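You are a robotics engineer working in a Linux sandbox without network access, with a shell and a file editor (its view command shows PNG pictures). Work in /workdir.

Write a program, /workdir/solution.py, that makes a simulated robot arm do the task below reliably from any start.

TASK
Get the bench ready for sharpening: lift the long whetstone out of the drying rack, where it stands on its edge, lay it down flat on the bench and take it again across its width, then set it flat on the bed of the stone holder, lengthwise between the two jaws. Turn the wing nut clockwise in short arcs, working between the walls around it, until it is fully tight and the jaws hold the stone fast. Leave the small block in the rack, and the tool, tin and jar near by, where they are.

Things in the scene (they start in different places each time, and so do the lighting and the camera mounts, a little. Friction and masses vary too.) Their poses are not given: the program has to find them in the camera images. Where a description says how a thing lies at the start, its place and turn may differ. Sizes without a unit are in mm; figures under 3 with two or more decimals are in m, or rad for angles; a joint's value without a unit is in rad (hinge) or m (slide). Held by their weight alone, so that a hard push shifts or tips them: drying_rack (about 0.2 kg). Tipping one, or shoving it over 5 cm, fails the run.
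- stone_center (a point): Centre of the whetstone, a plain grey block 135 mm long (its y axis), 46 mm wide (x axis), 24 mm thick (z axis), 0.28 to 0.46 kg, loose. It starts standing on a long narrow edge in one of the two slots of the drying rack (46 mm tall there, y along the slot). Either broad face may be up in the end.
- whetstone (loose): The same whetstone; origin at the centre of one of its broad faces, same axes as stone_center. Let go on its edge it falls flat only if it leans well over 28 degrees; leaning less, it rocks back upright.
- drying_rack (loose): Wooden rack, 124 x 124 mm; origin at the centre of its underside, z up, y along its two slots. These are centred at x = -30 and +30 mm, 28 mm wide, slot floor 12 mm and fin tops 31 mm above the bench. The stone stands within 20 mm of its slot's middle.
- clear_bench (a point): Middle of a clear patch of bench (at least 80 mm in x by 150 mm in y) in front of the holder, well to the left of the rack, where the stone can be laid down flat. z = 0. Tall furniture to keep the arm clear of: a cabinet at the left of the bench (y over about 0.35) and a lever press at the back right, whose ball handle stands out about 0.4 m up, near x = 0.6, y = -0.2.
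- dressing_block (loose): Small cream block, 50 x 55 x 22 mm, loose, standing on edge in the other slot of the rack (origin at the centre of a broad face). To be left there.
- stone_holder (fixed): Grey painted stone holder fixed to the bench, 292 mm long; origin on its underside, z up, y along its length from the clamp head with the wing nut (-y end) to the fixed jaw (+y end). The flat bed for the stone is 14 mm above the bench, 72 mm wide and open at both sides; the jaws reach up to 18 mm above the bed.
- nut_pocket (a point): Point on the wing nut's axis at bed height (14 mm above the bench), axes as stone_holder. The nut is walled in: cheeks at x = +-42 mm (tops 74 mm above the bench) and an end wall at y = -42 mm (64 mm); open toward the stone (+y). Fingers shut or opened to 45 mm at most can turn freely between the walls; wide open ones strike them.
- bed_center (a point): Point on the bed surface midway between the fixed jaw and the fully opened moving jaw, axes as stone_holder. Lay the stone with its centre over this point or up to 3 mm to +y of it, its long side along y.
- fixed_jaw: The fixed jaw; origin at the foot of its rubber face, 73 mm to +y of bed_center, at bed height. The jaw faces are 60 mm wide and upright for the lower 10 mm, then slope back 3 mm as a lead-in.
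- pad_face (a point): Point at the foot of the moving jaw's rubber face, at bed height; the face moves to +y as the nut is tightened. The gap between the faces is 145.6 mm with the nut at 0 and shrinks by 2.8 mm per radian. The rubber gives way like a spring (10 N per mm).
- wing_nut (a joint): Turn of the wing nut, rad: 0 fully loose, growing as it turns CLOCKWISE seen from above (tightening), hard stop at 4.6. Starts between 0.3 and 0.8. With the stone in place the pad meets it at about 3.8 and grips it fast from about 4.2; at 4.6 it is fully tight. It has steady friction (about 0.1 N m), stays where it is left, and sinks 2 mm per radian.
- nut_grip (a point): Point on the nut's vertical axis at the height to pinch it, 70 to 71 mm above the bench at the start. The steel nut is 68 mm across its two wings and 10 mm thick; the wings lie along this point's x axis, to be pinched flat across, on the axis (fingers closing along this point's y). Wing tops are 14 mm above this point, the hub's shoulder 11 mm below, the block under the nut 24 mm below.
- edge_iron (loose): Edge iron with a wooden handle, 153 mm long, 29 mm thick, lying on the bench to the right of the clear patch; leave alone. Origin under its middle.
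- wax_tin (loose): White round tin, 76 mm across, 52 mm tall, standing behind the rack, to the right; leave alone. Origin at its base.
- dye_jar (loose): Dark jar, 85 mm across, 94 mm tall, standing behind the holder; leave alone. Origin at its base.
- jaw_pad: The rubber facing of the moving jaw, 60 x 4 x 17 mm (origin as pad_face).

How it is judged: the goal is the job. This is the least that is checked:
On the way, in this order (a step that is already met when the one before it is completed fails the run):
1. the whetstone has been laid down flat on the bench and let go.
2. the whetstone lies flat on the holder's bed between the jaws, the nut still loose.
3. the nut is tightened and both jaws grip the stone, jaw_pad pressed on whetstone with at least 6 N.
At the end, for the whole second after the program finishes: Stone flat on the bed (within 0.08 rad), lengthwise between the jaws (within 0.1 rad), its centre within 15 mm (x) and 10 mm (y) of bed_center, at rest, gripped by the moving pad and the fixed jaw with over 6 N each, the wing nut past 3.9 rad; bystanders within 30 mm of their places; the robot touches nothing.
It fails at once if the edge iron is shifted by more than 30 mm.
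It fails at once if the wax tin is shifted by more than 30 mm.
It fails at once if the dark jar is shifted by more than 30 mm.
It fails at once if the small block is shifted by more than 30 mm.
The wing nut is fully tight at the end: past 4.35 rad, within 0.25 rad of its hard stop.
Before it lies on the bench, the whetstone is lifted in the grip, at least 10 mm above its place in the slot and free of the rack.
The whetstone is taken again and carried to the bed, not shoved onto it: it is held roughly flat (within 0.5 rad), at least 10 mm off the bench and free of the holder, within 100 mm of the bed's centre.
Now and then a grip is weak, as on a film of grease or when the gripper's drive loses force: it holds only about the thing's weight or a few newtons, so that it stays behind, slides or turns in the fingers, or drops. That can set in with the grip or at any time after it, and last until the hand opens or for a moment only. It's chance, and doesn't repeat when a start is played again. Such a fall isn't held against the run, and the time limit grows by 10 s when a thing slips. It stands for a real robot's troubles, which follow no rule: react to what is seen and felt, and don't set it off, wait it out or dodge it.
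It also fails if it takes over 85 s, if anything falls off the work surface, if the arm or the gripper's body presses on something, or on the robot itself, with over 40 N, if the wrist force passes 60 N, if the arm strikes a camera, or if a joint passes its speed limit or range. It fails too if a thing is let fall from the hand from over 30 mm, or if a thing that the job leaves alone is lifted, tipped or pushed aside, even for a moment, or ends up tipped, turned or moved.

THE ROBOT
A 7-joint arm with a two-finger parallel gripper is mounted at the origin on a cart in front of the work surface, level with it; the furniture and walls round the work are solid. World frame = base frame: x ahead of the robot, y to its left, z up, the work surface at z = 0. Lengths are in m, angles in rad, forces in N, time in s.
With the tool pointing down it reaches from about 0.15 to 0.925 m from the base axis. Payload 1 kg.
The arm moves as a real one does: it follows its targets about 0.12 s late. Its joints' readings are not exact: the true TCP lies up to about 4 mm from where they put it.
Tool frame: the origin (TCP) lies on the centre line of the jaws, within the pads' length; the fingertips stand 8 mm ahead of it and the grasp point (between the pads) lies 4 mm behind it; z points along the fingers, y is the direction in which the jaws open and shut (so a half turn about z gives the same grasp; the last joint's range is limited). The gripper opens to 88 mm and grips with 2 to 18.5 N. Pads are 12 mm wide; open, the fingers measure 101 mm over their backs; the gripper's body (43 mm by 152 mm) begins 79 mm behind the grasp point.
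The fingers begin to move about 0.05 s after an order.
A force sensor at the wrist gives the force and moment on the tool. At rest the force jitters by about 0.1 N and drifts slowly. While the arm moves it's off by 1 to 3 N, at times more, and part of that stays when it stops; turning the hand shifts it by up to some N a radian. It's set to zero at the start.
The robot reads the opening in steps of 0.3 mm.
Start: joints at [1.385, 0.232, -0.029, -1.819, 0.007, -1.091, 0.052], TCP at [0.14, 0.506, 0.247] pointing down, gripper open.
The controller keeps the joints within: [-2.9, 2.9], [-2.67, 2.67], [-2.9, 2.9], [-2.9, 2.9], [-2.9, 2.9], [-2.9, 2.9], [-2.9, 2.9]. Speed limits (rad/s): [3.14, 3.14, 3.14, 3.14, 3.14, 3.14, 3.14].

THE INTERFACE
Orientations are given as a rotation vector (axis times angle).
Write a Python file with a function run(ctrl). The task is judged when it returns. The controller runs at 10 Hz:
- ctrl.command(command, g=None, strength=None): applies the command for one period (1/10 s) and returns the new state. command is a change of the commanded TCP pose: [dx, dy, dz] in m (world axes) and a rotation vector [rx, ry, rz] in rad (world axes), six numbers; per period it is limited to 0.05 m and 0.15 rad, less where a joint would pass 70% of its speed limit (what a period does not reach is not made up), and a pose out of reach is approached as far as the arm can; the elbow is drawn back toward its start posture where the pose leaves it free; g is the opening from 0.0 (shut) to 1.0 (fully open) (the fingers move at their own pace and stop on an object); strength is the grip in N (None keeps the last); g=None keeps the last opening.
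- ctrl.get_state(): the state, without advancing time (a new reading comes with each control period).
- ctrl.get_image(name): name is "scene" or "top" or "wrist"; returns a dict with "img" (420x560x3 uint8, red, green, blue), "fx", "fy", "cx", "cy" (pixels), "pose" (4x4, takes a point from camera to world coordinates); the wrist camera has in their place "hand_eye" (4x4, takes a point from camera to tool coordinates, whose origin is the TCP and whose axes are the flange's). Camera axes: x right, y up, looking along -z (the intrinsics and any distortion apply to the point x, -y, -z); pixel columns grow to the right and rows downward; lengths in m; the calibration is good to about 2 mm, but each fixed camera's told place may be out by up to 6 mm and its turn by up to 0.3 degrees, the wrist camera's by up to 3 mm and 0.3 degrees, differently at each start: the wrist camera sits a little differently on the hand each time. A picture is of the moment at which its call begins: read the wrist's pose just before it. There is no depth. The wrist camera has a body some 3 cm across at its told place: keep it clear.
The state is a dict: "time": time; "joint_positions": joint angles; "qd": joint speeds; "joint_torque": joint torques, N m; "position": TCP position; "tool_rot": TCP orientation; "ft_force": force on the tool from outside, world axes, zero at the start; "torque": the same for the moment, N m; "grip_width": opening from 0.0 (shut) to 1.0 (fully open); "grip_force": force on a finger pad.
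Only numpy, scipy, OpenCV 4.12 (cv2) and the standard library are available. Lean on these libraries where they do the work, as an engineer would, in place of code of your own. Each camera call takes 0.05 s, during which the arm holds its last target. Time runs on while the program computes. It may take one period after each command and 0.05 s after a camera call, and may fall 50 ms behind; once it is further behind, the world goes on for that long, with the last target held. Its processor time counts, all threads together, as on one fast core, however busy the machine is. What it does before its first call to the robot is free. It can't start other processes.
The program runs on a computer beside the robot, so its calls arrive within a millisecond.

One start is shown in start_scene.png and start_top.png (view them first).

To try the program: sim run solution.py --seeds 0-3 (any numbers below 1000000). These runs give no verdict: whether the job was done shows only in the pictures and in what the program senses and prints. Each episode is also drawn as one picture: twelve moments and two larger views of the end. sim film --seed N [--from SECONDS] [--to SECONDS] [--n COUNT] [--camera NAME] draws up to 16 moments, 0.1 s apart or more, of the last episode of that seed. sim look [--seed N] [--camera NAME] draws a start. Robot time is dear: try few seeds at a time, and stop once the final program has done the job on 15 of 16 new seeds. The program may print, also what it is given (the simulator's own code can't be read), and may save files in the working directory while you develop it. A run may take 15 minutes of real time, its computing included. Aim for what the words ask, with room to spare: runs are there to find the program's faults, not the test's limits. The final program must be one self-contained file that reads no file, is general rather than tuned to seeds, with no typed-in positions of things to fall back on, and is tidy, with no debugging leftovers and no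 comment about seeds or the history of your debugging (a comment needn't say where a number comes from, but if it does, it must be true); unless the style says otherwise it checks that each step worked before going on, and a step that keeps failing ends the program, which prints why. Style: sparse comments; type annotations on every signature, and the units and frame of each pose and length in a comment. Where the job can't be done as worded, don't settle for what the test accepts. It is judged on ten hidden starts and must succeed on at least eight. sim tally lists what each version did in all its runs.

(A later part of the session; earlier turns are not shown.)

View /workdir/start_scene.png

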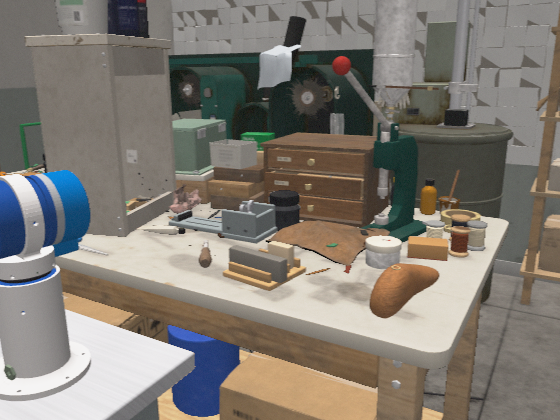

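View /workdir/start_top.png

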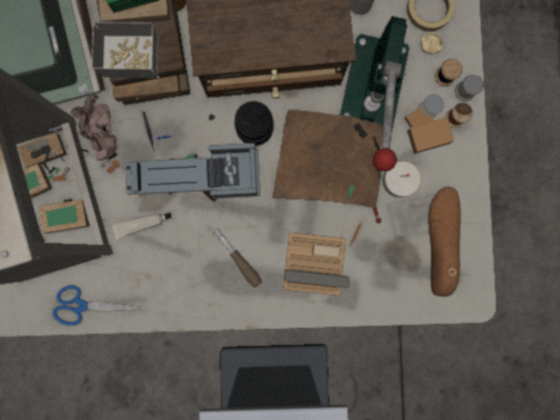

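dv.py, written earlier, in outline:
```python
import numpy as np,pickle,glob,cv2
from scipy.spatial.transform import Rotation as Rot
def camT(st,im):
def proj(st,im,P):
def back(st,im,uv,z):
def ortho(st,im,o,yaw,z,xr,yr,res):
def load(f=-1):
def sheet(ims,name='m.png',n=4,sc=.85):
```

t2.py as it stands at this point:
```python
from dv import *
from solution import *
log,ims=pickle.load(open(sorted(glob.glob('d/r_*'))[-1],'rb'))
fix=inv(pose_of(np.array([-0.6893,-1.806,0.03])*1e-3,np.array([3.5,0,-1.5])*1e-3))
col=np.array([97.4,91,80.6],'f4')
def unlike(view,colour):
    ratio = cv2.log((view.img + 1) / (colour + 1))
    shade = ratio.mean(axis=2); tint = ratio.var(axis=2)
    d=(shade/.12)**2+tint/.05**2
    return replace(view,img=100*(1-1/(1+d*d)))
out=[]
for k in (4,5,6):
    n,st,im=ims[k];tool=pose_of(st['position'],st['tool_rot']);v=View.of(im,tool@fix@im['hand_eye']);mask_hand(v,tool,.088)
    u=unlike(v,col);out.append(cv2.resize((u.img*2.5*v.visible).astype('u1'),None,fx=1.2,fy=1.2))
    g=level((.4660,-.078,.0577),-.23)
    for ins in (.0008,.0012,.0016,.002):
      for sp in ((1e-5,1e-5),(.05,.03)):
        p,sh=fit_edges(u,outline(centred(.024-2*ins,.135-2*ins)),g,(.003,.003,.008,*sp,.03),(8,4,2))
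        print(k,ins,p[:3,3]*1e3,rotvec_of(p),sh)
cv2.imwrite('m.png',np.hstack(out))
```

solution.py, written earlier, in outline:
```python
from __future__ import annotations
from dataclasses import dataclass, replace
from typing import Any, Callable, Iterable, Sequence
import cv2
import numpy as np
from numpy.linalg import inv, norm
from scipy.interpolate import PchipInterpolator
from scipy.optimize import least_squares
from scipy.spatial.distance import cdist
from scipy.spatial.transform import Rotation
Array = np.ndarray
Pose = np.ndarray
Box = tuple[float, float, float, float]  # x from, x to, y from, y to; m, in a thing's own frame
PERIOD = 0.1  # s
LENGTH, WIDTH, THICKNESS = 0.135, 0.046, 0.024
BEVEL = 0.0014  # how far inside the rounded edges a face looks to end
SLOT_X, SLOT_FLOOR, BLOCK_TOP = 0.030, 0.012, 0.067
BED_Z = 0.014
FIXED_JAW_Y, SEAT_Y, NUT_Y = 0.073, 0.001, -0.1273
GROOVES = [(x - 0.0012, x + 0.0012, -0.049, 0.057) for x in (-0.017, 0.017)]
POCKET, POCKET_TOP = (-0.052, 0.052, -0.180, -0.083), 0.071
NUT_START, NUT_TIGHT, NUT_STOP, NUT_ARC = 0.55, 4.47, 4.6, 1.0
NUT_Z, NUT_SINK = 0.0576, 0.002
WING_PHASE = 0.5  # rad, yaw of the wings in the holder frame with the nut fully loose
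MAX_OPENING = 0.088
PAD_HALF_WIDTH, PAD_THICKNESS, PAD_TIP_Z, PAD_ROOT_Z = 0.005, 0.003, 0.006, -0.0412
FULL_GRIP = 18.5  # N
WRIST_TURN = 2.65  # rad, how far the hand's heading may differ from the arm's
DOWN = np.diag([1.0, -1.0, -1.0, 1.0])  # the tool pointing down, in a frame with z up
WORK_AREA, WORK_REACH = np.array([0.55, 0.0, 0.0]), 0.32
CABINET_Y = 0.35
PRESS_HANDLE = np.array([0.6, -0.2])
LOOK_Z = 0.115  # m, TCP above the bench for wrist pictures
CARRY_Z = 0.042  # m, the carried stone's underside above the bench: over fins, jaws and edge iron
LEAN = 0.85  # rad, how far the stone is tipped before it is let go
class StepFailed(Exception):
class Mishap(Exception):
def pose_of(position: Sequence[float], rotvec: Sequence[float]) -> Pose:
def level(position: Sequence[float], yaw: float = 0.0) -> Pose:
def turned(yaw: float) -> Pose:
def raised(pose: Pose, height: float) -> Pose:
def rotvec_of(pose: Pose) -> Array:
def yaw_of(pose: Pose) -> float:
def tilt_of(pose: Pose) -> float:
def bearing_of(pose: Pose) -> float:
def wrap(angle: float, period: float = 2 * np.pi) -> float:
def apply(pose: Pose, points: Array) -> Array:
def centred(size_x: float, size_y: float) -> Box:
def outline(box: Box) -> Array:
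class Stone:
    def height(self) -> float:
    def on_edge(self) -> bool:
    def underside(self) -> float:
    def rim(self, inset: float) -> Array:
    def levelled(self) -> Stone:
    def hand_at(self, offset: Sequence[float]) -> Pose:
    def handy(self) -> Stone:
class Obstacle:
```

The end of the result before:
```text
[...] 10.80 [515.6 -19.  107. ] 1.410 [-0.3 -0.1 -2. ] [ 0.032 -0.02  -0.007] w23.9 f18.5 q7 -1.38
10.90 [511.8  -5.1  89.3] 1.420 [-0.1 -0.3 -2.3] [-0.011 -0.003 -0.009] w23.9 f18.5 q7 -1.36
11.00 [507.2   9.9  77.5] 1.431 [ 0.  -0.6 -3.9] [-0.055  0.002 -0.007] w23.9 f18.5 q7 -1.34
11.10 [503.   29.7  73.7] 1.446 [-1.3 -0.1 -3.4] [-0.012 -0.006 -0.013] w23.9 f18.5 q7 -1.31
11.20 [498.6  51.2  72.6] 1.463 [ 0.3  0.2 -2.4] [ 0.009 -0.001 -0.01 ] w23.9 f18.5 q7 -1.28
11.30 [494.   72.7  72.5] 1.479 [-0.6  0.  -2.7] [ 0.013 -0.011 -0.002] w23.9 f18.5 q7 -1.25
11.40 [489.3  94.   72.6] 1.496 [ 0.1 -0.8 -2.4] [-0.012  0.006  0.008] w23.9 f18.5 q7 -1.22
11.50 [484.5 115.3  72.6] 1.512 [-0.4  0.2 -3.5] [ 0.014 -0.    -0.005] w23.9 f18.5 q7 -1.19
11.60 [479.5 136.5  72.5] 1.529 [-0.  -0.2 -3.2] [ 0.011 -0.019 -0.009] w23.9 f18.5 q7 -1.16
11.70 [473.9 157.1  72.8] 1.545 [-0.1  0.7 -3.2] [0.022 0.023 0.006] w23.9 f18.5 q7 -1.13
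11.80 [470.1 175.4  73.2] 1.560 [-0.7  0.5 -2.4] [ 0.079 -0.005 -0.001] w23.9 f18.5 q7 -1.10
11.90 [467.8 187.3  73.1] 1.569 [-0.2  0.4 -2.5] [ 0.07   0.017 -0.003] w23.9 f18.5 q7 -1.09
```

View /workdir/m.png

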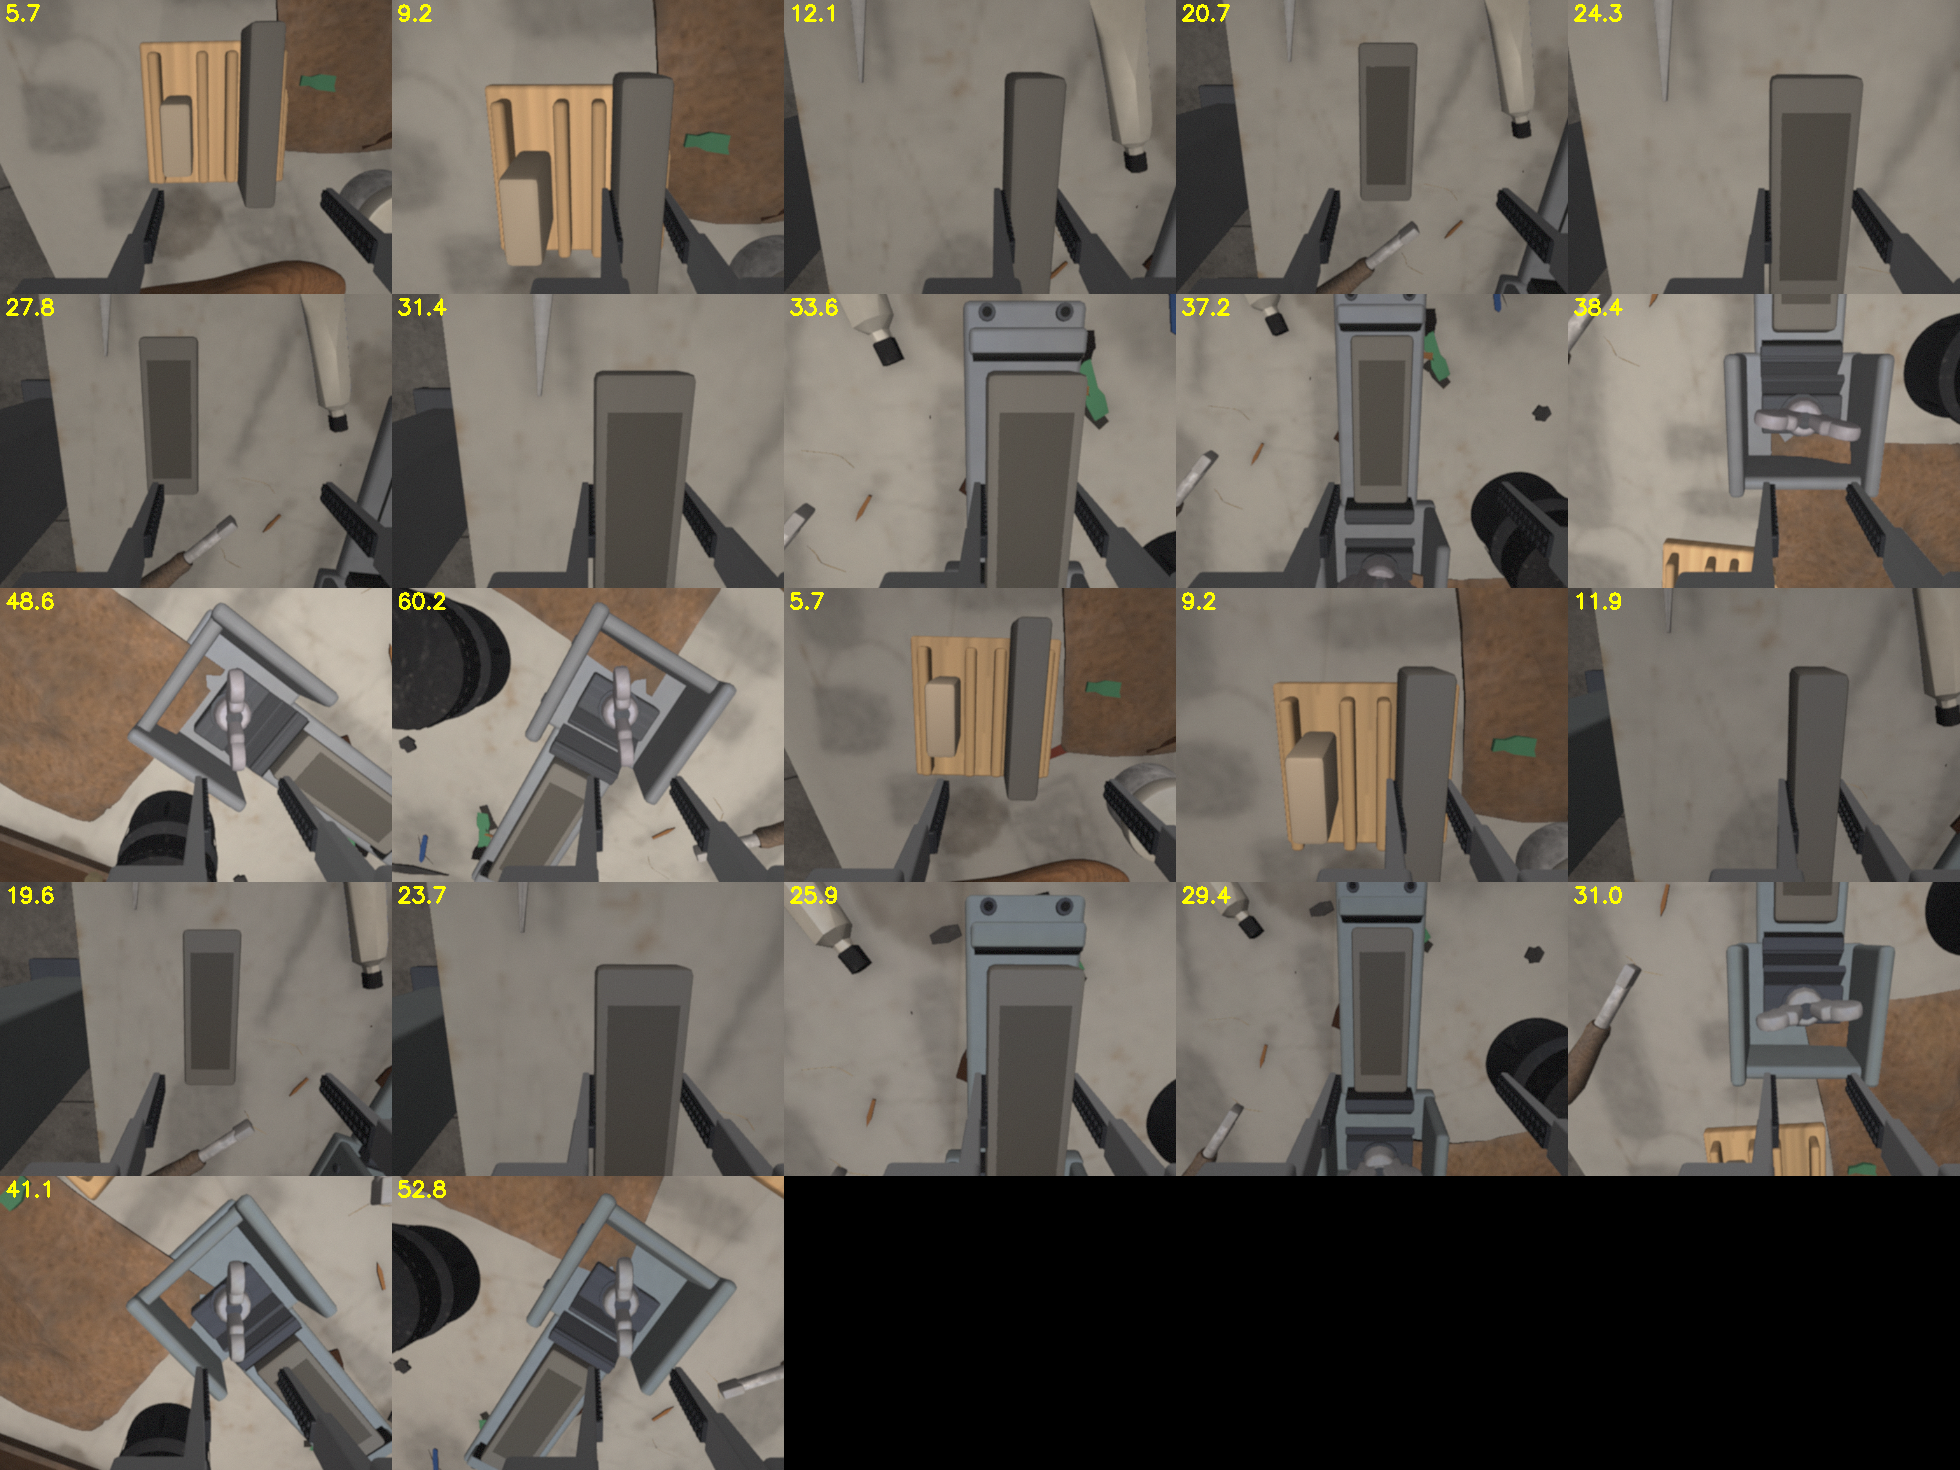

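```bash
cd /workdir; cat > t2.py <<'E'
from dv import *
from solution import *
out=[]
for f in sorted(glob.glob('d/r_*')):
    log,ims=load(f)
    for k in (6,7,8):
        n,st,im=ims[k];v=View.of(im,im['hand_eye'])
        s={6:Stone(inv(Stone(np.eye(4),.024).hand_at((0,0,-.015))),.024),8:Stone(inv(Stone(np.eye(4),.024).hand_at((0,0,-.012))),.046),7:Stone(inv(Stone(np.eye(4),.024).hand_at((.02,-.02,.091))),.046)}[k]
        mask_hand(v,np.eye(4),st['grip_width']*.088)
        c=v.colour(s.rim(.0045))
        u=unlike(v,c,.12).img
        out.append(np.hstack([cv2.convertScaleAbs(im['img'][40:400,220:460,::-1],alpha=1.5),cv2.cvtColor((u*255*(.5+.5*v.visible)).astype('u1')[40:400,220:460],8)]))
cv2.imwrite('m.png',cv2.resize(np.vstack([np.hstack(out[k:k+3]) for k in range(0,12,3)]),None,fx=1.3,fy=1.3))
E
python3 t2.py
```

View /workdir/m.png

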